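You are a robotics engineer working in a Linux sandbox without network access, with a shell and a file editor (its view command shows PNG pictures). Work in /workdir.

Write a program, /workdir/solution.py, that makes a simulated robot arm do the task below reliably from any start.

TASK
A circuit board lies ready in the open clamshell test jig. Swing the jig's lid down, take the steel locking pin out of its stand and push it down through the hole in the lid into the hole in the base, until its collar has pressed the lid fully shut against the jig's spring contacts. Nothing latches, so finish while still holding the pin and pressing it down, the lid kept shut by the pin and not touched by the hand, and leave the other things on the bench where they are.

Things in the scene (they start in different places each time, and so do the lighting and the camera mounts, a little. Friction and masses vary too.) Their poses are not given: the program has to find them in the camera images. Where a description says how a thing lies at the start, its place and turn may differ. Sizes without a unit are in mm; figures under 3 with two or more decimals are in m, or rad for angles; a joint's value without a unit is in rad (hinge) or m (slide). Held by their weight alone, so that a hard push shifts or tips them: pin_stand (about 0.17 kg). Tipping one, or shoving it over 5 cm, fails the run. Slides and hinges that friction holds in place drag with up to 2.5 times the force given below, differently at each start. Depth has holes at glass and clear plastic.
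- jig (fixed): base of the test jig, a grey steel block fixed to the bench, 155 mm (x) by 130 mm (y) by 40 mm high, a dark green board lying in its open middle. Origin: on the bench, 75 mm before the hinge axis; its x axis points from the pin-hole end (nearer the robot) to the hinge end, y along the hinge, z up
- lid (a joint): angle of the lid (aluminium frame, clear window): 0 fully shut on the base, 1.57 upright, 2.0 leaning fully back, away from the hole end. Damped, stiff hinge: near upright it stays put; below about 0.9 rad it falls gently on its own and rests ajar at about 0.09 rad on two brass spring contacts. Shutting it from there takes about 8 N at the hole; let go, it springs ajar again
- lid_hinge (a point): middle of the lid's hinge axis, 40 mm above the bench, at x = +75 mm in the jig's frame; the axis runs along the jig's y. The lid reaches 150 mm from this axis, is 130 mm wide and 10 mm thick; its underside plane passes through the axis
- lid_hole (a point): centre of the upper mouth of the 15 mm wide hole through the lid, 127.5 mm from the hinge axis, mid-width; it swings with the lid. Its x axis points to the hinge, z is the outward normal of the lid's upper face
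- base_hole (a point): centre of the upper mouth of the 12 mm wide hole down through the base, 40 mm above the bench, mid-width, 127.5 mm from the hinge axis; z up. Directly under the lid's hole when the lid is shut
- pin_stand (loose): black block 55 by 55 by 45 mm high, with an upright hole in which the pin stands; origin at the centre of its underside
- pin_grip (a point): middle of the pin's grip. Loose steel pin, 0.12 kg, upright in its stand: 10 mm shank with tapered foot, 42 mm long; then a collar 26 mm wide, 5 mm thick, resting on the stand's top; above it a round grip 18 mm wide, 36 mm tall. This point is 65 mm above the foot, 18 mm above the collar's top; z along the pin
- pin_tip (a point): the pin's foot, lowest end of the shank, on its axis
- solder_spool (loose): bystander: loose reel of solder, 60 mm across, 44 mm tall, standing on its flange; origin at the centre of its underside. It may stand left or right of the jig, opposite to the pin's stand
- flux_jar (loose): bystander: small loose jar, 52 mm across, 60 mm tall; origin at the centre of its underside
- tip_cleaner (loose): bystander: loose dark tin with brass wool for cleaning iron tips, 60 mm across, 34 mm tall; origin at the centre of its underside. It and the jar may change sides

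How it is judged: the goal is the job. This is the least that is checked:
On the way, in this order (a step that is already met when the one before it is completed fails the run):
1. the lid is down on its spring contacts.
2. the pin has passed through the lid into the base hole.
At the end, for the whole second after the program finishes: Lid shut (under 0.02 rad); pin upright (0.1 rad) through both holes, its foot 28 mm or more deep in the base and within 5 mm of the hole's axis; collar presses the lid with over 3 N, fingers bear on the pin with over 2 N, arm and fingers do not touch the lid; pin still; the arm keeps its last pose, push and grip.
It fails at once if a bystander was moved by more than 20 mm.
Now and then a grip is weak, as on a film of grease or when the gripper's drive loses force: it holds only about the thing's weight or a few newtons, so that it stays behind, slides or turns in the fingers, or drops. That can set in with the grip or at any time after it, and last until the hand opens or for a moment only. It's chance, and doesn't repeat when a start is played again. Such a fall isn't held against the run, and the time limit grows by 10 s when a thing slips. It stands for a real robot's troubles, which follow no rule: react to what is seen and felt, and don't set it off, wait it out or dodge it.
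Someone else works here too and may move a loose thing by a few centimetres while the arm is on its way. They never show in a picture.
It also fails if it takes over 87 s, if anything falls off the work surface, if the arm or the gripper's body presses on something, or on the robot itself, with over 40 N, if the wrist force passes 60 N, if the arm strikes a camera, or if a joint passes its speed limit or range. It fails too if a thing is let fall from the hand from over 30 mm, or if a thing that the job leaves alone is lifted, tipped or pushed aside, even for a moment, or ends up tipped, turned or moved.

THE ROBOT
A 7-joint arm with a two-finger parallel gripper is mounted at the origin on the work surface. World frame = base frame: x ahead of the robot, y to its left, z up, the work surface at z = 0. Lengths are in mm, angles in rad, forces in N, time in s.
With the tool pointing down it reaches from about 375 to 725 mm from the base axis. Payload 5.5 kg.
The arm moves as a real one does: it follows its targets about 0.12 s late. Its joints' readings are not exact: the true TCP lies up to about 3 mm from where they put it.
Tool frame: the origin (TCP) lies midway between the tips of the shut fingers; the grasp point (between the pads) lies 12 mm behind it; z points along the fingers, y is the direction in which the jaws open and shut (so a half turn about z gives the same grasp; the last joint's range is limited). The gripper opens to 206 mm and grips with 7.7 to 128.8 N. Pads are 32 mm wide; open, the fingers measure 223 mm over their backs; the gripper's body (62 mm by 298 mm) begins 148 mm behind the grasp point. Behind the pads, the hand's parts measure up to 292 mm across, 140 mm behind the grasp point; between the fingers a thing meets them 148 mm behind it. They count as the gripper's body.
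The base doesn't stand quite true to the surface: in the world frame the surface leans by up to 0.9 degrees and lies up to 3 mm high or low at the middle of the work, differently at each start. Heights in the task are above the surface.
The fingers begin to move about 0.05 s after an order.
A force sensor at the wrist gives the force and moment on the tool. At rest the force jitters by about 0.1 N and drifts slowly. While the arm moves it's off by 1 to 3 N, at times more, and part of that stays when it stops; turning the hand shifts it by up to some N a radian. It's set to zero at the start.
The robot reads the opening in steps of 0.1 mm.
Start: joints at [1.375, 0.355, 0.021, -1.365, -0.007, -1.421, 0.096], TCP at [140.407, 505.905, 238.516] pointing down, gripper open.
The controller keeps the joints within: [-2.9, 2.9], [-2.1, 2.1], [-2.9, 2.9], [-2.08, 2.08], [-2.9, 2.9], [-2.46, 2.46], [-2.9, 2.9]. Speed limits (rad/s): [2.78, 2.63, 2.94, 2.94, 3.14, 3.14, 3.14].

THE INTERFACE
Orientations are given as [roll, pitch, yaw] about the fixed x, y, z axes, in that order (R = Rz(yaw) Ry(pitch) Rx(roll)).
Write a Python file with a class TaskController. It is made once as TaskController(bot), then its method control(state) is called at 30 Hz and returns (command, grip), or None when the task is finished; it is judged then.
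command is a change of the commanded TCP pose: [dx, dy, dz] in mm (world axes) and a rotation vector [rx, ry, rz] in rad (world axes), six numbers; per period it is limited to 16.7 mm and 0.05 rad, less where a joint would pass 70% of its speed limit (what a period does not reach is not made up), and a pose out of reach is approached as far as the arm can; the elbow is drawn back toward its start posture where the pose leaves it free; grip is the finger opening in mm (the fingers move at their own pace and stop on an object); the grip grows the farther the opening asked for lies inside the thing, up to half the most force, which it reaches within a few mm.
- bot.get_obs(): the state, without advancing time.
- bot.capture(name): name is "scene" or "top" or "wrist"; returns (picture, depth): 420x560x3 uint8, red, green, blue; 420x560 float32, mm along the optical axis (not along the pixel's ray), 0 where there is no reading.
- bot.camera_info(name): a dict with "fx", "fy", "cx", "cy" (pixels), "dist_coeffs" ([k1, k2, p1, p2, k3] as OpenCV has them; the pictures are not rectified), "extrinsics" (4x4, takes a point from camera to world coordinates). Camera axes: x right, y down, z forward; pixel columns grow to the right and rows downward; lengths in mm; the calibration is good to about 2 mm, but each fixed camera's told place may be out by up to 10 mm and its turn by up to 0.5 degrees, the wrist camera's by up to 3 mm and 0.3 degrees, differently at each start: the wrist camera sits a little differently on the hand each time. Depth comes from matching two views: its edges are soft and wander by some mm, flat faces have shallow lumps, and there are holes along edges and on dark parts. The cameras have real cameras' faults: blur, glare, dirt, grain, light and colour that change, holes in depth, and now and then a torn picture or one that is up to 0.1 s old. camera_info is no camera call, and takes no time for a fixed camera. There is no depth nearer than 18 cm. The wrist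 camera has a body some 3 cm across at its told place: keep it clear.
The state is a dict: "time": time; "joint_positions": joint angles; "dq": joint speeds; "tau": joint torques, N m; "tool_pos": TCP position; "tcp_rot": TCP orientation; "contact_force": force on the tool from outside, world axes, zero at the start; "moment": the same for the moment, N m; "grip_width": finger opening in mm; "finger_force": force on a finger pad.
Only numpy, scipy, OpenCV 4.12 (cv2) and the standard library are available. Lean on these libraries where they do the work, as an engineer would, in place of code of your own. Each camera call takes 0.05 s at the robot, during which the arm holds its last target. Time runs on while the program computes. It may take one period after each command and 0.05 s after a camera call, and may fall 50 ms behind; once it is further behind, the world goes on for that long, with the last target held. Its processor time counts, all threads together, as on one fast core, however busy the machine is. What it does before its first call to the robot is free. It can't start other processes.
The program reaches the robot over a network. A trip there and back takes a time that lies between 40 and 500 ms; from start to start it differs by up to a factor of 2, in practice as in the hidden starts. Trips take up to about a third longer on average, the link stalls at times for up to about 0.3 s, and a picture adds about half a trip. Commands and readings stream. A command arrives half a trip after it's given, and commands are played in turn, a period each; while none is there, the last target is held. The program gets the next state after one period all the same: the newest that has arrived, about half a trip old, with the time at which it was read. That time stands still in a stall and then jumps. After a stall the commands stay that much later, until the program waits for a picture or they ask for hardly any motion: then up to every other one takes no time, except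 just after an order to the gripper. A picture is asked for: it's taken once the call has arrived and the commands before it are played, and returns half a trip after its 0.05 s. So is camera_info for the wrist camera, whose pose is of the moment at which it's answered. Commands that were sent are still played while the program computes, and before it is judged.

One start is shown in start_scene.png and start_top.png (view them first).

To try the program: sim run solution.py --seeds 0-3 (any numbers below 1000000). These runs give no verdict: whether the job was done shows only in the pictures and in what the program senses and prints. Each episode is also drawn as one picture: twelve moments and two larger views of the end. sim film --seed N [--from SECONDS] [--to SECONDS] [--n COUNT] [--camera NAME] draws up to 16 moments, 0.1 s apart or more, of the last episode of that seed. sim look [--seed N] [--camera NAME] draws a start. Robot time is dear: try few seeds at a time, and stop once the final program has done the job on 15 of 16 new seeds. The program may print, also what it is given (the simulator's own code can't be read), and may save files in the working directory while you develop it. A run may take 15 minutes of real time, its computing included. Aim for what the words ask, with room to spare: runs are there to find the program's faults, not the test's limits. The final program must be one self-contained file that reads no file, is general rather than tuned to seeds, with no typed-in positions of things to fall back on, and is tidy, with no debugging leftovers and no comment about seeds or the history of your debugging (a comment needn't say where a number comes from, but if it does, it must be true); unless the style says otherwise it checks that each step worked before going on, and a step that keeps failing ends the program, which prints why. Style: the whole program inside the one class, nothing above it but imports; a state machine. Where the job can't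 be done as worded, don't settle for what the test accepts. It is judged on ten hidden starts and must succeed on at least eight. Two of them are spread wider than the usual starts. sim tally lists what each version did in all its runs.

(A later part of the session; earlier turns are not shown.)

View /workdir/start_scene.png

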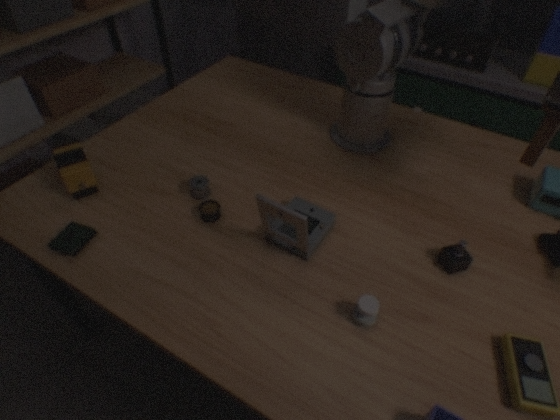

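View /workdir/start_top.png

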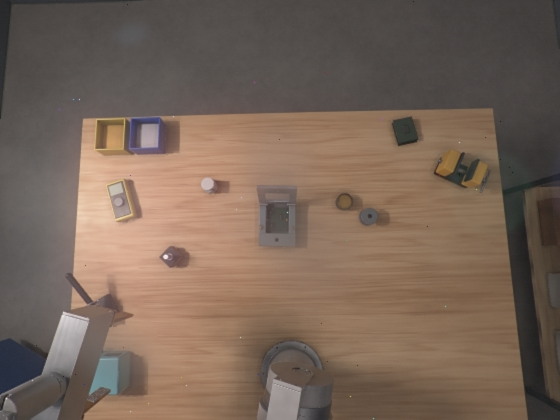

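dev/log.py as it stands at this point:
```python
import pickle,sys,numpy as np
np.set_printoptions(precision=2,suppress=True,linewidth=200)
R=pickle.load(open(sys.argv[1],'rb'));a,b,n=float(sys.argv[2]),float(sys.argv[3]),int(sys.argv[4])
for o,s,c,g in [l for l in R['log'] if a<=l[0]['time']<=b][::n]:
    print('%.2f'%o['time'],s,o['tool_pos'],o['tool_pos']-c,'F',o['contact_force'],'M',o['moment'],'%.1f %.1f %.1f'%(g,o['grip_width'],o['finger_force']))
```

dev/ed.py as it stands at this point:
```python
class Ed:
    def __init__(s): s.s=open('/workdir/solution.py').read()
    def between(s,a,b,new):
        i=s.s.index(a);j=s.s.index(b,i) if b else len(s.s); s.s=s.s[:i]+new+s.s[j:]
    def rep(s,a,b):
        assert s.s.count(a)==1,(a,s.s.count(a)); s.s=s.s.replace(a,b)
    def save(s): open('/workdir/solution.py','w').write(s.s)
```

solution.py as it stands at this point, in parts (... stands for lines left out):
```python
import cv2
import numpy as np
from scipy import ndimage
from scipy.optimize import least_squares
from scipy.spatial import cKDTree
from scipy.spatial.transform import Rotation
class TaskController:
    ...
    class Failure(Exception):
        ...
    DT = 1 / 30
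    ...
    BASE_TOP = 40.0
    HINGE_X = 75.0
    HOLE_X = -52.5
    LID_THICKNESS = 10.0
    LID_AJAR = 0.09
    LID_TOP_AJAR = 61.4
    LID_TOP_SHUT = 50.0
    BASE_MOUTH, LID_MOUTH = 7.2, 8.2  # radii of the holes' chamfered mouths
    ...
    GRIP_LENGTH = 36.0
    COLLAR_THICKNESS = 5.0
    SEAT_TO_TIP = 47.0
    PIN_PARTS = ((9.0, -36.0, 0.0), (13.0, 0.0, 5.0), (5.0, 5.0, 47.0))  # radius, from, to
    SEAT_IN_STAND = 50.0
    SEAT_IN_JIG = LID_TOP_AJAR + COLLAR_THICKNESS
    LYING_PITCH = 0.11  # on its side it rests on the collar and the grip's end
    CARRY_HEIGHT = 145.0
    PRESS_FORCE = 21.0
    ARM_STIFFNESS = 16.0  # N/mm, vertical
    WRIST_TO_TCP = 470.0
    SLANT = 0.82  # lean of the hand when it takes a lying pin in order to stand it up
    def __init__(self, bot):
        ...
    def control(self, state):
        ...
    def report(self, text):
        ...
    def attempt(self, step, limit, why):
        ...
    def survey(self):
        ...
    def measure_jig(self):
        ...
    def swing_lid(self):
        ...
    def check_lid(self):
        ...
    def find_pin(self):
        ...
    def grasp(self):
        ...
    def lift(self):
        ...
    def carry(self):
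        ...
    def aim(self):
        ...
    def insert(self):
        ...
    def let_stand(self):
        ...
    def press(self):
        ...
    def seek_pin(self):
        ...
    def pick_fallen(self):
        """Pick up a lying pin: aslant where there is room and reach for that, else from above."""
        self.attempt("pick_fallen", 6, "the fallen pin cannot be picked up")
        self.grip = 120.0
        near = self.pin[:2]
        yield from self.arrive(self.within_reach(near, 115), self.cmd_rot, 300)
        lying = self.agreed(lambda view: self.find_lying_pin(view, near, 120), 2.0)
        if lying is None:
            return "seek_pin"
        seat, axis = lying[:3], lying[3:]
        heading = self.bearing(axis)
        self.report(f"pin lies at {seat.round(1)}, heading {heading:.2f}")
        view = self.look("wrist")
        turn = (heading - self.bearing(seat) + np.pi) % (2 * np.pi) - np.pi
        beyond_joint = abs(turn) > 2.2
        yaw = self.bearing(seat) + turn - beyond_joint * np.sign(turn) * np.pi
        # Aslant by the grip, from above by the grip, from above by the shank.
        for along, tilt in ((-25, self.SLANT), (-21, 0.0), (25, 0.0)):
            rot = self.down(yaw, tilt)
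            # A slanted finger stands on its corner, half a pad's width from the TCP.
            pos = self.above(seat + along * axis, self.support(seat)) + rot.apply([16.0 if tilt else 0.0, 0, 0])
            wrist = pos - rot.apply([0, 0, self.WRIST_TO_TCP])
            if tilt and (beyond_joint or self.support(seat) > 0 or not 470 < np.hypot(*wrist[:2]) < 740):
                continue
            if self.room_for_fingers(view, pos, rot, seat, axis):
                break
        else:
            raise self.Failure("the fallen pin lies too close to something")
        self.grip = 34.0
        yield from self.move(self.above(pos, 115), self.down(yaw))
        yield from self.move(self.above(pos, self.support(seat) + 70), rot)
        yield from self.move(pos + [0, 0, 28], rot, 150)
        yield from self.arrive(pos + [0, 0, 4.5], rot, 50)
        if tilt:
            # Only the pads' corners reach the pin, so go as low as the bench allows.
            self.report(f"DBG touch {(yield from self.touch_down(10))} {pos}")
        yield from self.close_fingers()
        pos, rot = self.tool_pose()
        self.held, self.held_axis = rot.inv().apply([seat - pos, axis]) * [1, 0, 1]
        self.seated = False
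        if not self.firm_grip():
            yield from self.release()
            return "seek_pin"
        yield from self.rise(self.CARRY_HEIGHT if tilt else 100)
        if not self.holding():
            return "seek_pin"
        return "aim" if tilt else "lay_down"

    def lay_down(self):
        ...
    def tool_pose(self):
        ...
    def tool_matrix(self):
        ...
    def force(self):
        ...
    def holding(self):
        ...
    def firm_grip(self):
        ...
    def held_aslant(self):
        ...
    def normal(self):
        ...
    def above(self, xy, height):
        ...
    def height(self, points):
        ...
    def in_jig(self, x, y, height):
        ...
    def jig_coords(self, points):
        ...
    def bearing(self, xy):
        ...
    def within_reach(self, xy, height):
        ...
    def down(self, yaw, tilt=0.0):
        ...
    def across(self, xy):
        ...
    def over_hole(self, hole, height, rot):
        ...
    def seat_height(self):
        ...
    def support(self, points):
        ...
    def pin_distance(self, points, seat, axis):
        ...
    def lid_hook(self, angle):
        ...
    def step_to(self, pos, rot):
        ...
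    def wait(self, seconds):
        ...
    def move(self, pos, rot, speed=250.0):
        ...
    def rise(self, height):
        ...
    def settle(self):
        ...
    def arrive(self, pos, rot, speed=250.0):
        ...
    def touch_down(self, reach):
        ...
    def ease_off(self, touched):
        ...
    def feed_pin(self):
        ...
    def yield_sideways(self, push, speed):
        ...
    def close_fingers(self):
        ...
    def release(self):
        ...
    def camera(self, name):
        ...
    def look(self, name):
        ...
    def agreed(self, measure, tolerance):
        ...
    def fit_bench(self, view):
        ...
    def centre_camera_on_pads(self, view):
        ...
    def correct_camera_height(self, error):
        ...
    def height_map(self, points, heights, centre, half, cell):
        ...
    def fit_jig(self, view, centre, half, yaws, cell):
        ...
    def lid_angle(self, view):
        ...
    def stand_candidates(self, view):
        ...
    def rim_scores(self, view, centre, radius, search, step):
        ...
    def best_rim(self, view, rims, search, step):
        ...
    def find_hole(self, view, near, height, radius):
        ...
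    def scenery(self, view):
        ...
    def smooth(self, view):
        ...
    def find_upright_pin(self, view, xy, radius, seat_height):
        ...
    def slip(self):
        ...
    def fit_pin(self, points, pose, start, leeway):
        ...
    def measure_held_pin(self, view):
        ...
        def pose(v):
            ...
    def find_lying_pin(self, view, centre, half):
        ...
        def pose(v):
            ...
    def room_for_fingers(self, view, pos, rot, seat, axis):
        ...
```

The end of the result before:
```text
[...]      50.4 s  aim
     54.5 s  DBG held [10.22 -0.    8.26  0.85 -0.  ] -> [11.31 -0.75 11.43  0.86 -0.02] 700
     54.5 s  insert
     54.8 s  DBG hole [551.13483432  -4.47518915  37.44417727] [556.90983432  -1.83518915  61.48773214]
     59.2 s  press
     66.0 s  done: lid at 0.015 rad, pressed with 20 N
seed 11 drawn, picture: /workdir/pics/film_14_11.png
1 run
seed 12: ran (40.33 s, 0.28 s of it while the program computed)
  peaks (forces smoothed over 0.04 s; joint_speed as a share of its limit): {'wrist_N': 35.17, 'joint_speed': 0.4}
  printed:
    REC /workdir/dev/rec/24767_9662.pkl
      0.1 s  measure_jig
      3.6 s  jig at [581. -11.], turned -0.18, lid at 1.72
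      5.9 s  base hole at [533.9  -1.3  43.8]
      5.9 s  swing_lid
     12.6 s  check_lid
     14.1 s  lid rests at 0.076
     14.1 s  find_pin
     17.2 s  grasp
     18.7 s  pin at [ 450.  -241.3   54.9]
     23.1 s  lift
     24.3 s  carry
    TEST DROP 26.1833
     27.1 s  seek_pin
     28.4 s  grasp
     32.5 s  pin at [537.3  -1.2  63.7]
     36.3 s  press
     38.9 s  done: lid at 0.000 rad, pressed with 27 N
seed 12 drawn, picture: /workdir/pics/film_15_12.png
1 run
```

```bash
cd /workdir; python3 dev/log.py dev/rec/24719_9618.pkl 59 67 14; python3 dev/log.py dev/rec/24767_9662.pkl 36 40 8; python3 - <<'E'
import sys,re;sys.path.insert(0,'dev')
from ed import Ed
e=Ed()
e.rep('''self.report(f"DBG touch {(yield from self.touch_down(10))} {pos}")''','yield from self.touch_down(10)')
e.s=''.join(l for l in e.s.splitlines(True) if 'DBG' not in l)
e.save()
E
cat solution.py; awk 'length>120' solution.py
```

View /workdir/pics/film_14_11.png

```text
59.02 insert [557.21  -1.3   87.76] [0.22 0.71 3.  ] F [-1.18 -0.56 -0.32] M [ 1.37  0.3  -0.25] 0.0 16.9 64.1
59.48 press [557.02  -1.83  81.91] [0.2  0.59 1.58] F [-0.91  0.65 -0.76] M [ 1.61  0.2  -0.18] 0.0 16.9 64.1
59.94 press [557.06  -2.31  79.27] [0.28 0.25 2.21] F [-0.65  1.52  3.02] M [ 1.03  0.31 -0.24] 0.0 16.9 64.2
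60.41 press [556.84  -2.3   75.71] [0.1  0.34 1.92] F [-1.37  1.38  4.64] M [ 0.59  0.34 -0.3 ] 0.0 16.9 64.2
60.88 press [556.73  -2.37  73.44] [0.17 0.27 0.96] F [-1.46  2.3   6.8 ] M [ 0.25  0.28 -0.35] 0.0 16.9 64.1
61.34 press [556.72  -2.4   72.88] [0.38 0.17 1.15] F [-1.28  2.57  7.46] M [ 0.21  0.25 -0.31] 0.0 16.9 64.2
61.82 press [556.64  -2.38  72.22] [0.44 0.11 1.2 ] F [-1.17  2.82  7.97] M [ 0.12  0.18 -0.25] 0.0 16.9 64.1
62.27 press [556.59  -2.35  71.62] [0.48 0.08 1.27] F [-1.    2.66  8.61] M [ 0.03  0.15 -0.23] 0.0 16.9 64.1
62.73 press [556.53  -2.33  71.04] [0.51 0.03 1.36] F [-0.64  2.6   8.73] M [-0.08  0.12 -0.2 ] 0.0 16.9 64.1
63.22 press [556.51  -2.43  70.77] [ 0.52 -0.1   1.64] F [-1.87  4.11 12.68] M [-0.71  0.35 -0.46] 0.0 16.9 64.2
63.60 press [556.54  -2.55  70.72] [ 0.54 -0.21  1.9 ] F [-2.29  4.94 14.86] M [-1.11  0.39 -0.57] 0.0 16.9 64.2
64.15 press [556.57  -2.6   70.71] [ 0.57 -0.26  2.1 ] F [-2.6   4.76 15.21] M [-1.19  0.45 -0.61] 0.0 16.9 64.2
64.62 press [556.59  -2.6   70.72] [ 0.58 -0.26  2.4 ] F [-2.3   4.5  14.29] M [-1.05  0.43 -0.58] 0.0 16.9 64.2
65.07 press [556.67  -2.79  70.64] [ 0.66 -0.45  2.45] F [-3.15  5.47 18.63] M [-1.84  0.52 -0.71] 0.0 16.9 64.2
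65.54 press [556.67  -2.79  70.64] [ 0.66 -0.45  2.5 ] F [-3.02  5.61 18.74] M [-1.83  0.54 -0.72] 0.0 16.9 64.2
36.02 grasp [538.51  -0.63  65.71] [1.21 0.57 1.9 ] F [0.11 1.02 0.22] M [-0.    0.04  0.01] 21.0 21.0 0.0
36.29 grasp [538.6   -0.91  65.57] [1.3  0.3  1.77] F [1.2  0.92 3.13] M [-0.1  -0.25  0.01] 0.0 16.9 64.4
36.56 press [538.31  -0.97  65.07] [0.95 0.25 1.97] F [2.71 0.11 3.66] M [-0.33 -0.74  0.01] 0.0 16.9 64.4
36.83 press [537.97  -0.95  63.94] [0.11 0.56 2.7 ] F [ 4.08 -0.2   5.27] M [-0.5  -1.23  0.02] 0.0 16.9 64.4
37.10 press [537.9   -1.08  62.49] [-0.31  0.53  3.12] F [1.95 0.28 7.21] M [-0.36 -0.71  0.04] 0.0 16.9 64.4
37.36 press [538.02  -1.18  60.6 ] [-0.28  0.5   2.74] F [1.   0.11 8.19] M [-0.29 -0.31  0.01] 0.0 16.9 64.4
37.62 press [538.04  -1.25  58.88] [-0.27  0.43  1.35] F [-2.25  2.34 22.71] M [0.44 0.48 0.03] 0.0 16.9 64.4
37.89 press [538.05  -1.24  58.8 ] [-0.26  0.44  1.28] F [-3.98  2.07 26.58] M [0.29 1.05 0.  ] 0.0 16.9 64.4
38.16 press [538.05  -1.24  58.8 ] [-0.26  0.44  1.27] F [-3.75  1.95 26.82] M [0.28 0.99 0.01] 0.0 16.9 64.4
38.34 None [538.04  -1.23  58.79] [-0.27  0.44  1.26] F [-3.39  1.93 27.23] M [0.3  0.95 0.01] 0.0 16.9 64.4
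import cv2
import numpy as np
from scipy import ndimage
from scipy.optimize import least_squares
from scipy.spatial import cKDTree
from scipy.spatial.transform import Rotation


class TaskController:
    """Shuts the test jig's lid and holds it shut with the locking pin.

    A state machine: each state is a generator that yields one command per
    period and returns the name of the next state. Lengths are in mm, and
    "height" always means height above the measured bench plane.

    survey > measure_jig > swing_lid > check_lid > find_pin > grasp > lift > carry > insert > press

    A pin that has slid in the fingers:  aim > insert > let_stand > grasp > press
    A pin that has dropped:  seek_pin > pick_fallen (> lay_down > pick_fallen) > aim > insert > press
    """

    class Failure(Exception):
        """A step keeps failing; the message says why."""

    DT = 1 / 30

    # Jig, in its own frame
    BASE_TOP = 40.0
    HINGE_X = 75.0
    HOLE_X = -52.5
    LID_THICKNESS = 10.0
    LID_AJAR = 0.09
    LID_TOP_AJAR = 61.4
    LID_TOP_SHUT = 50.0
    BASE_MOUTH, LID_MOUTH = 7.2, 8.2  # radii of the holes' chamfered mouths

    # Pin, measured from its seat: the centre of the collar's top face
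    GRIP_LENGTH = 36.0
    COLLAR_THICKNESS = 5.0
    SEAT_TO_TIP = 47.0
    PIN_PARTS = ((9.0, -36.0, 0.0), (13.0, 0.0, 5.0), (5.0, 5.0, 47.0))  # radius, from, to
    SEAT_IN_STAND = 50.0
    SEAT_IN_JIG = LID_TOP_AJAR + COLLAR_THICKNESS
    LYING_PITCH = 0.11  # on its side it rests on the collar and the grip's end

    CARRY_HEIGHT = 145.0
    PRESS_FORCE = 21.0
    ARM_STIFFNESS = 16.0  # N/mm, vertical
    WRIST_TO_TCP = 470.0
    SLANT = 0.82  # lean of the hand when it takes a lying pin in order to stand it up

    def __init__(self, bot):
        self.bot = bot
        self.obs = bot.get_obs()
        self.fresh = True  # false while the link stalls and the readings stand still
        self.cmd_pos, self.cmd_rot = self.tool_pose()
        self.grip = 120.0
        self.cameras = {}
        self.plane = np.zeros(3)  # the bench: z = a x + b y + c
        self.jig = self.jig_yaw = self.lid = self.hole = None
        self.stands = self.stand = self.obstacles = None
        self.pin = self.pin_height = None  # seat of the loose pin, and its height when upright
        self.held = self.held_axis = None  # seat and direction of the held pin, in the tool frame
        self.seated = False  # the fingertips bear on the collar
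        self.height_calibrated = False
        self.rest = self.force()
        self.tries = {}
        self.state = "survey"
        self.steps = self.survey()

    def control(self, state):
        self.fresh = state["time"] > self.obs["time"]
        self.obs = state
        while self.state is not None:
            try:
                return next(self.steps), self.grip
            except StopIteration as end:
                self.state = end.value
                if self.state is not None:
                    self.report(self.state)
                    self.steps = getattr(self, self.state)()
            except self.Failure as why:
                self.report(f"giving up in {self.state}: {why}")
                self.state = None
        return None

    def report(self, text):
        print(f"{self.obs['time']:5.1f} s  {text}")

    def attempt(self, step, limit, why):
        """Count one more try at a step and give up once it is over its limit."""
        self.tries[step] = self.tries.get(step, 0) + 1
        if self.tries[step] > limit:
            raise self.Failure(why)
        return self.tries[step]

    # ------------------------------------------------------------------ states

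    def survey(self):
        """Find the jig and the likely pin stands roughly, from overhead."""
        self.attempt("survey", 4, "the top camera shows no jig")
        view = self.look("top")
        middle_of_reach = np.array([550.0, 0.0])
        if not self.fit_jig(view, middle_of_reach, 400, np.arange(-1.1, 1.11, 0.05), 4.0):
            yield from self.wait(0.2)
            return "survey"
        self.stands = self.stand_candidates(view)
        self.obstacles = view["points"][view["valid"] & (view["height"] > 15)][:, :2]
        return "measure_jig"

    def measure_jig(self):
        """Measure the jig's pose and the lid's angle with the wrist camera."""
        self.attempt("measure_jig", 4, "the wrist camera cannot make out the jig and its hole")
        self.grip = 120.0
        yield from self.rise(220)
        yield from self.arrive(self.in_jig(-60, 0, 240), self.down(self.jig_yaw), 450)
        self.centre_camera_on_pads(self.look("wrist"))
        view = self.look("wrist")
        if not self.fit_jig(view, self.jig, 160, self.jig_yaw + np.arange(-0.15, 0.151, 0.015), 2.0):
            return "measure_jig"
        self.lid = self.lid_angle(view)
        if self.lid is None:
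            return "measure_jig"
        self.report(f"jig at {self.jig.round(1)}, turned {self.jig_yaw:.2f}, lid at {self.lid:.2f}")
        yield from self.arrive(self.in_jig(self.HOLE_X - 10, 0, 100), self.down(self.jig_yaw))
        guess = self.in_jig(self.HOLE_X, 0, 0)
        self.hole = self.agreed(lambda view: self.find_hole(view, guess, self.BASE_TOP, self.BASE_MOUTH), 0.8)
        if self.hole is None:
            return "measure_jig"
        self.jig += (self.hole - guess)[:2]
        self.report(f"base hole at {self.hole.round(1)}")
        return "swing_lid"

    def swing_lid(self):
        """Draw the lid over with one finger along its arc, right onto the springs: a stiff one won't fall."""
        self.attempt("swing_lid", 3, "the lid does not come down on its contacts")
        rot = self.down(self.jig_yaw + np.pi / 2)
        start, end = self.lid + 0.17, self.LID_AJAR - 0.03
        x, height, opening = self.lid_hook(start)
        yield from self.rise(215)
        self.grip = opening
        yield from self.move(self.in_jig(x, 0, 215), rot)
        yield from self.arrive(self.in_jig(x, 0, height), rot, 120)
        rest = self.force()
        for angle in np.linspace(start, end, round((start - end) / 0.7 / self.DT) + 2):
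            if np.linalg.norm(self.force() - rest) > 25:
                break
            x, height, self.grip = self.lid_hook(angle)
            yield self.step_to(self.in_jig(x, 0, height), rot)
        yield from self.wait(0.35)
        return "check_lid"

    def check_lid(self):
        """See that the lid has come to rest on its spring contacts."""
        yield from self.arrive(self.above(self.cmd_pos, max(self.height(self.cmd_pos) + 40, 130)), self.cmd_rot)
        for _ in range(3):
            angle = self.lid_angle(self.look("wrist"))
            if angle is not None:
                self.lid = angle
                if angle < self.LID_AJAR + 0.03:
                    self.report(f"lid rests at {angle:.3f}")
                    return "find_pin"
            yield from self.wait(0.4)
        return "swing_lid"

    def find_pin(self):
        """Visit the likely stands, then scan both sides of the jig, until an upright pin is seen."""
        self.grip = 100.0
        self.pin_height = self.SEAT_IN_STAND
        visits = [(xy, 115, 100) for xy in self.stands]
        visits += [(self.in_jig(-60, side * 220, 0)[:2], 220, 260) for side in (1, -1)]
        for xy, height, radius in visits:
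            yield from self.arrive(self.within_reach(xy, height), self.down(self.bearing(xy)), 350)
            self.pin = self.agreed(lambda view: self.find_upright_pin(view, xy, radius, self.pin_height), 4.0)
            if self.pin is not None:
                self.stand = self.pin[:2]
                return "grasp"
        raise self.Failure("no pin stands beside the jig")

    def grasp(self):
        """Take an upright pin by its grip, with the fingertips seated on its collar."""
        self.attempt("grasp", 6, "the pin cannot be gripped")
        in_stand = self.pin_height == self.SEAT_IN_STAND
        rot = self.down(self.bearing(self.pin) if in_stand else self.jig_yaw)
        yield from self.rise(self.pin_height + 24)
        self.grip = 100.0
        aim = self.pin
        if np.linalg.norm((aim - self.cmd_pos)[:2]) > 25:
            yield from self.rise(self.pin_height + 50)
            yield from self.arrive(aim + [0, 0, 50], rot)
            aim = self.agreed(lambda view: self.find_upright_pin(view, self.pin[:2], 70, self.pin_height), 3.0)
            if aim is None:
                return "seek_pin"
        # The stand may be moved meanwhile, so look once more with the open jaws already round the pin.
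        yield from self.arrive(aim + [0, 0, 24], rot, 200)
        self.pin = self.agreed(lambda view: self.find_upright_pin(view, aim[:2], 70, self.pin_height), 1.2)
        if self.pin is None:
            return "seek_pin"
        if np.linalg.norm((self.pin - aim)[:2]) > 8:
            return "grasp"
        self.report(f"pin at {self.pin.round(1)}")
        if in_stand:
            self.stand = self.pin[:2]
        yield from self.move(self.pin + [0, 0, 24], rot)
        self.grip = 21.0  # wider than the grip, narrower than the collar
        yield from self.wait(0.4)
        yield from self.arrive(self.pin + [0, 0, 2.5 if self.height_calibrated else 4.5], rot, 50)
        self.rest = self.force()
        touched = yield from self.touch_down(14)
        if touched is not None:
            yield from self.ease_off(touched)
            yield from self.close_fingers()
        if touched is None or not self.firm_grip():
            yield from self.release()
            return "seek_pin"
        pos, rot = self.tool_pose()
        self.held, self.held_axis = rot.inv().apply(self.pin - pos) * [1, 0, 0], np.array([0.0, 0.0, 1.0])
        self.seated = True
        if in_stand and not self.height_calibrated:
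            self.correct_camera_height(touched - self.pin[2])
        return "lift" if in_stand else "press"

    def lift(self):
        """Draw the pin half out of its stand and see that it came along."""
        start = self.cmd_pos
        yield from self.move(start + 20 * self.normal(), self.cmd_rot, 40)
        yield from self.wait(0.2)
        slid = self.slip()
        if self.firm_grip() and (slid is None or slid < 4):
            return "carry"
        self.report("the grip is weak; setting the pin back")
        if slid is not None:
            yield from self.move(start + min(slid + 4, 20) * self.normal(), self.cmd_rot, 30)
        yield from self.release()
        return "grasp"

    def carry(self):
        """Bring the pin over the hole and see that it still sits as it was taken."""
        rot = self.down(self.jig_yaw)
        yield from self.rise(self.CARRY_HEIGHT - 10)
        yield from self.arrive(self.over_hole(self.hole, self.CARRY_HEIGHT, rot), rot, 300)
        slid = self.slip()
        if not self.holding():
            return "seek_pin"
        if slid is not None and slid < 4:
            return "insert"
        self.report("the pin has slid in the fingers")
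        self.held[2], self.seated = slid or 0.0, False
        return "aim"

    def aim(self):
        """For a pin that is not seated: measure it in the fingers and hold it upright over the hole."""
        self.attempt("aim", 5, "the pin keeps shifting in the fingers")
        yaw = self.across(self.hole) if self.held_aslant() else self.jig_yaw
        for _ in range(3):
            axis = self.held_axis
            rot = self.down(yaw) * Rotation.align_vectors([[0, 0, 1]], [axis])[0]
            yield from self.arrive(self.over_hole(self.hole, self.CARRY_HEIGHT - 10, rot), rot)
            if not self.holding():
                return "seek_pin"
            self.measure_held_pin(self.look("wrist"))
            if np.linalg.norm(self.held_axis - axis) < 0.03:
                break
        return "insert"

    def insert(self):
        """Lower the pin through both holes, giving way to side forces; if it sticks, try beside the spot."""
        rot, hole = self.cmd_rot, self.hole
        if self.held_aslant():
            # The arm's errors differ in this posture, so sight the hole from here.
            seen = self.agreed(lambda view: self.find_hole(view, self.hole, self.LID_TOP_AJAR, self.LID_MOUTH), 1.5)
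< truncated lines 297-661 >
...apture(name)
        self.obs = self.bot.get_obs()
        tool = self.tool_matrix()
        pose = tool @ camera["pose"] if name == "wrist" else camera["pose"]
        points = cv2.transform(camera["rays"] * depth[..., None], pose[:3])
        view = dict(camera, pose=pose, picture=picture, depth=depth, valid=depth > 0, points=points,
                    local=cv2.transform(points, np.linalg.inv(tool)[:3]))
        self.fit_bench(view)
        view["height"] = self.height(points)
        return view

    def agreed(self, measure, tolerance):
        """Mean of the first two wrist pictures whose measurements agree, or None."""
        results = []
        for _ in range(4):
            new = measure(self.look("wrist"))
            if new is None:
                continue
            for old in results:
                if np.linalg.norm((new - old)[:2]) < tolerance:
                    return (new + old) / 2
            results.append(new)
        return None

    def fit_bench(self, view):
        p = view["points"][::4, ::4][view["valid"][::4, ::4]].astype(float)
        p = p[(abs(p[:, 2]) < 25) & (p[:, 0] > 150) & (np.hypot(p[:, 0], p[:, 1]) < 820)]
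        if len(p) < 500:
            return
        terms = np.c_[p[:, :2], np.ones(len(p))]
        keep = abs(p[:, 2] - np.median(p[:, 2])) < 10
        for _ in range(4):
            self.plane = np.linalg.lstsq(terms[keep], p[keep, 2], rcond=None)[0]
            miss = abs(p[:, 2] - terms @ self.plane)
            keep = miss < 3.5 * np.median(miss)

    def centre_camera_on_pads(self, view):
        """Correct the wrist camera's told place so that the pads lie evenly about the TCP."""
        x, y, z = view["local"][view["valid"]].T
        half = self.obs["grip_width"] / 2
        pads = [y[(z > -45) & (z < -8) & (abs(x) < 9) & (abs(y - side * half) < 8)] for side in (1, -1)]
        if min(map(len, pads)) > 30:
            offset = (np.median(pads[0]) + np.median(pads[1])) / 2
            self.cameras["wrist"]["pose"][1, 3] -= offset

    def correct_camera_height(self, error):
        """The fingertips met the collar higher than it was seen, by error: so is all that was seen."""
        self.cameras["wrist"]["pose"][2, 3] -= error
        for seen in (self.plane, self.hole, self.pin):
            seen[2] += error
        self.height_calibrated = True

    def height_map(self, points, heights, centre, half, cell):
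        """Mean height in each cell of a square of bench; NaN where nothing was seen."""
        n = int(2 * half / cell)
        ij = np.floor((points[:, :2] - centre + half) / cell).astype(int)
        inside = ((ij >= 0) & (ij < n)).all(axis=1)
        index = ij[inside] @ [n, 1]
        count = np.bincount(index, minlength=n * n)
        total = np.bincount(index, heights[inside], n * n)
        return np.where(count > 0, total / np.maximum(count, 1), np.nan).reshape(n, n)

    def fit_jig(self, view, centre, half, yaws, cell):
        """Match the base's outline to the height map; sets the jig's pose if it fits."""
        use = view["valid"] & (view["height"] > -20) & (view["height"] < 55)
        grid = self.height_map(view["points"][use], view["height"][use], centre, half, cell)
        evidence = (grid > 22).astype(np.float32) - (grid < 22)
        k = int(115 / cell)
        u, v = np.mgrid[-k:k + 1, -k:k + 1] * cell
        matches = []
        for yaw in yaws:
            x, y = u * np.cos(yaw) + v * np.sin(yaw), v * np.cos(yaw) - u * np.sin(yaw)
            outside = np.maximum(-77.5 - x, abs(y) - 65)
            shape = np.clip(-outside / cell, -1, 1) * (outside < 15) * (x < 70)
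            score = cv2.filter2D(evidence, -1, shape / abs(shape).sum(), borderType=cv2.BORDER_CONSTANT)
            matches.append((score.max(), yaw, np.unravel_index(score.argmax(), score.shape)))
        score, yaw, index = max(matches)
        if score < 0.35:
            return False
        self.jig, self.jig_yaw = centre - half + (np.array(index) + 0.5) * cell, yaw
        return True

    def lid_angle(self, view):
        """The lid's angle from the strip of frame round its hole, or None."""
        x, y = self.jig_coords(view["points"])
        along, up = self.HINGE_X - x, view["height"] - self.BASE_TOP
        radius = np.hypot(along, up)
        on_lid = view["valid"] & (view["local"][..., 2] > 2) & (abs(y) < 55)
        on_lid &= (radius > 108) & (radius < 150) & (up > 5)
        if on_lid.sum() < 50:
            return None
        angle = np.median(np.arctan2(up[on_lid], along[on_lid]))
        eye = view["pose"][:3, 3]
        sees_back = np.arctan2(self.height(eye) - self.BASE_TOP, self.HINGE_X - self.jig_coords(eye)[0]) > angle
        return angle - sees_back * self.LID_THICKNESS / np.median(radius[on_lid])

    def stand_candidates(self, view):
        """Places of small things, those most like a black block with a pin first."""
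        points, height, valid = view["points"], view["height"], view["valid"]
        x, y = self.jig_coords(points)
        reach = np.hypot(points[..., 0], points[..., 1])
        raised = valid & (height > 22) & (height < 110) & (points[..., 0] > 100) & (reach > 250) & (reach < 800)
        raised &= (abs(y) > 72) | (x < -88) | (x > 160)
        solid = ndimage.binary_fill_holes(ndimage.binary_closing(raised, iterations=2))
        pixel = np.median(view["depth"][valid & (abs(height) < 8)]) / view["matrix"][0, 0]
        inradius = ndimage.gaussian_filter(ndimage.distance_transform_edt(solid), 1.0) * pixel
        tall = points[valid & (height > 115) & (height < 220) & (abs(y) > 130)][:, :2]
        grey = view["picture"].mean(axis=2)
        found = []
        for row, col in np.argwhere((inradius == ndimage.maximum_filter(inradius, 9)) & (inradius > 12)):
            window = np.s_[max(row - 7, 0):row + 8, max(col - 7, 0):col + 8]
            around = np.s_[max(row - 25, 0):row + 26, max(col - 25, 0):col + 26]
            thing, bench = raised[window], (valid & (abs(height) < 10))[around]
            if thing.sum() < 30 or not bench.any():
                continue
            body, peak = np.percentile(height[window][thing], [50, 97])
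            shade = np.median(grey[window][thing]) / np.median(grey[around][bench])
            unlike = (abs(inradius[row, col] - 26) / 8 + abs(body - 47) / 6
                      + max(0, 18 - (peak - body)) / 6 + max(0, shade - 0.4) / 0.2)
            place = np.median(points[window][thing][:, :2], axis=0)
            if np.sum(np.linalg.norm(tall - place, axis=1) < 120) < 10:
                found.append((unlike, *place))
        return [np.array(place[1:]) for place in sorted(found)[:3]]

    def rim_scores(self, view, centre, radius, search, step):
        """For level circles on a grid about centre: how well each follows an edge in the picture."""
        angles = np.linspace(0, 2 * np.pi, 40, endpoint=False)
        spokes = np.c_[np.cos(angles), np.sin(angles)]
        k, margin = round(search / step), round((radius + 2) / step)
        offsets = np.mgrid[-k - margin:k + margin + 1, -k - margin:k + margin + 1].transpose(1, 2, 0) * step
        world = centre + np.dstack([offsets, offsets @ self.plane[:2]])
        in_camera = (world.reshape(-1, 3) - view["pose"][:3, 3]) @ view["pose"][:3, :3]
        pixels = cv2.projectPoints(in_camera, np.zeros(3), np.zeros(3), view["matrix"], view["distortion"])[0]
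        patch = cv2.remap(view["picture"].astype(np.float32), pixels.reshape(offsets.shape).astype(np.float32),
                          None, cv2.INTER_CUBIC)
        slope_x, slope_y = np.gradient(cv2.GaussianBlur(patch, (0, 0), 0.5 / step), axis=(0, 1))
        scores = np.zeros((2 * k + 1, 2 * k + 1))
        for c, s in spokes:
            i, j = margin + round(radius * c / step), margin + round(radius * s / step)
            window = np.s_[i:i + 2 * k + 1, j:j + 2 * k + 1]
            scores += np.sqrt(np.linalg.norm(c * slope_x[window] + s * slope_y[window], axis=2))
        return scores / len(spokes)

    def best_rim(self, view, rims, search, step):
        """Level shift that best fits coaxial circles [(centre, radius)], and how much it stands out."""
        scores = sum(self.rim_scores(view, centre, radius, search, step) for centre, radius in rims)
        scores = ndimage.gaussian_filter(scores, 1.0)
        shift = (np.array(np.unravel_index(scores.argmax(), scores.shape)) - len(scores) // 2) * step
        return np.append(shift, shift @ self.plane[:2]), scores.max() / np.median(scores)

    def find_hole(self, view, near, height, radius):
        """Centre of the mouth of a hole near a place, or None."""
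        guess = self.above(near, height)
        shift, contrast = self.best_rim(view, [(guess, radius)], 14, 0.33)
        return guess + shift if contrast > 1.5 else None

    def scenery(self, view):
        """Pixels with depth that do not show the fingers."""
        x, y, z = view["local"].transpose(2, 0, 1)
        return view["valid"] & ~((z < 10) & (abs(y) > self.obs["grip_width"] / 2 - 12))

    def smooth(self, view):
        """Pixels off the depth's soft edges, where readings hang between near and far."""
        depth = np.where(view["valid"], view["depth"], cv2.medianBlur(view["depth"], 3))
        return cv2.morphologyEx(depth, cv2.MORPH_GRADIENT, np.ones((3, 3))) < 0.02 * depth

    def find_upright_pin(self, view, xy, radius, seat_height):
        """Seat of a pin that stands within radius of xy, or None."""
        points, height = view["points"], view["height"]
        near = self.scenery(view) & (np.linalg.norm(points[..., :2] - xy, axis=2) < radius)
        labels, _ = ndimage.label(near & (abs(height - seat_height - self.GRIP_LENGTH) < 9))
        for label in 1 + np.argsort(-np.bincount(labels.ravel())[1:])[:4]:
            blob = labels == label
            blob &= height > np.percentile(height[blob], 75) - 4
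            area = blob.sum() * (np.median(view["depth"][blob]) / view["matrix"][0, 0]) ** 2
            if 60 < area < 500 and np.ptp(points[blob][:, :2], axis=0).max() < 35:
                top = np.append(points[blob][:, :2].mean(axis=0), np.percentile(points[blob][:, 2], 60))
                seat = top - self.GRIP_LENGTH * self.normal()
                return seat + self.best_rim(view, [(top, 9.0), (seat, 13.0)], 4, 0.33)[0]
        return None

    def slip(self):
        """How far a squarely held pin has slid out of the fingers, or None if it is not to be seen."""
        for _ in range(2):
            if not self.holding():
                break
            view = self.look("wrist")
            x, y, z = view["local"][view["valid"]].T
            top = z[(abs(y) < 4) & (abs(x - self.held[0]) < 7) & (z > -50) & (z < 5)]
            if len(top) > 25:
                return np.median(top) + self.GRIP_LENGTH
        return None

    def fit_pin(self, points, pose, start, leeway):
        """Fit the pin's shape to points. pose(parameters) gives seat and axis; leeway ties them to start.

        Returns the parameters and the number of points that lie on the fitted pin.
        """
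        values = start = np.array(start, float)
        for band in (9.0, 5.0):
            near = points[self.pin_distance(points, *pose(values)) < band]
            if len(near) < 40:
                return start, 0
            values = least_squares(lambda v: np.append(self.pin_distance(near, *pose(v)), 3 * (v - start) / leeway),
                                   values, loss="soft_l1", x_scale=leeway, max_nfev=20).x
        return values, np.sum(abs(self.pin_distance(near, *pose(values))) < 2)

    def measure_held_pin(self, view):
        """Update where the pin sits between the pads and how it leans there."""
        local = view["local"][view["valid"] & self.smooth(view)].astype(float)
        x, y, z = local.T
        between = (abs(x) < 24) & (z < 6)
        local = local[(abs(y) < np.where(between, 4.5, 20)) & (abs(z) < 90) & (abs(x) < 90)]

        def pose(v):
            return v[:3], np.array([np.sin(v[3]) * np.cos(v[4]), np.sin(v[4]), np.cos(v[3]) * np.cos(v[4])])

        start = (*self.held, np.arctan2(*self.held_axis[[0, 2]]), np.arcsin(self.held_axis[1]))
        values, count = self.fit_pin(local, pose, start, np.array([5, 2, 5, 0.08, 0.08]))
        if count > 100:
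            self.held, self.held_axis = pose(values)

    def find_lying_pin(self, view, centre, half):
        """Seat and axis (six numbers) of a pin lying within a square about centre, or None."""
        use = self.scenery(view) & (abs(view["points"][..., :2] - centre).max(axis=2) < half)
        points = view["points"][use].astype(float)
        rise = view["height"][use] - self.support(points)
        cell = 2.5
        grid = self.height_map(points, rise, centre, half, cell)
        body = ((grid > 10) & (grid < 30)).astype(np.float32)
        flat = (grid < 7).astype(np.float32) - 0.5 * (grid > 12)
        u, v = np.mgrid[-20:21, -20:21] * cell
        matches = []
        for yaw in np.arange(0, 2 * np.pi, 0.2):
            x, y = u * np.cos(yaw) + v * np.sin(yaw), abs(v * np.cos(yaw) - u * np.sin(yaw))
            outside = np.min([np.maximum(y - r, np.maximum(a - x, x - b)) for r, a, b in self.PIN_PARTS], axis=0)
            on, beside = outside < -1, (outside > 3) & (outside < 10)
            score = cv2.filter2D(body, -1, on / on.sum()) * cv2.filter2D(flat, -1, beside / beside.sum())
            matches.append((score.max(), yaw, np.unravel_index(score.argmax(), score.shape)))
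        score, yaw, index = max(matches)
        xy = centre - half + (np.array(index) + 0.5) * cell
        near = self.smooth(view)[use] & (rise > 4) & (np.linalg.norm(points[:, :2] - xy, axis=1) < 65)

        def pose(v):
            return v[:3], np.array([np.cos(v[3]) * np.cos(v[4]), np.sin(v[3]) * np.cos(v[4]), np.sin(v[4])])

        leeway = np.array([10, 10, 3, 0.3, 0.05])
        seat = self.above(xy, self.support(xy) + 13)
        values, count = max((self.fit_pin(points[near], pose, (*seat, heading, self.LYING_PITCH), leeway)
                             for heading in (yaw, yaw + np.pi)), key=lambda fit: fit[1])
        area = count * (np.linalg.norm(values[:3] - view["pose"][:3, 3]) / view["matrix"][0, 0]) ** 2
        return np.concatenate(pose(values)) if score > 0.55 and area > 300 else None

    def room_for_fingers(self, view, pos, rot, seat, axis):
        """True if nothing but the pin stands where the opened fingers would come down."""
        points = view["points"][self.scenery(view) & self.smooth(view) & (view["height"] > self.support(seat) + 8)]
        points = points[np.linalg.norm(points - pos, axis=1) < 200].astype(float)
        points = points[self.pin_distance(points, seat, axis) > 6]
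        x, y, z = rot.inv().apply(points - pos).reshape(-1, 3).T
        lean = np.tan(np.arccos(-rot.apply([0, 0, 1])[2]))
        under = (x > -22) & (x < 22 + lean * np.maximum(-z, 0)) & (abs(y) < 30 - 0.1 * z)
        return under.sum() < 15
```

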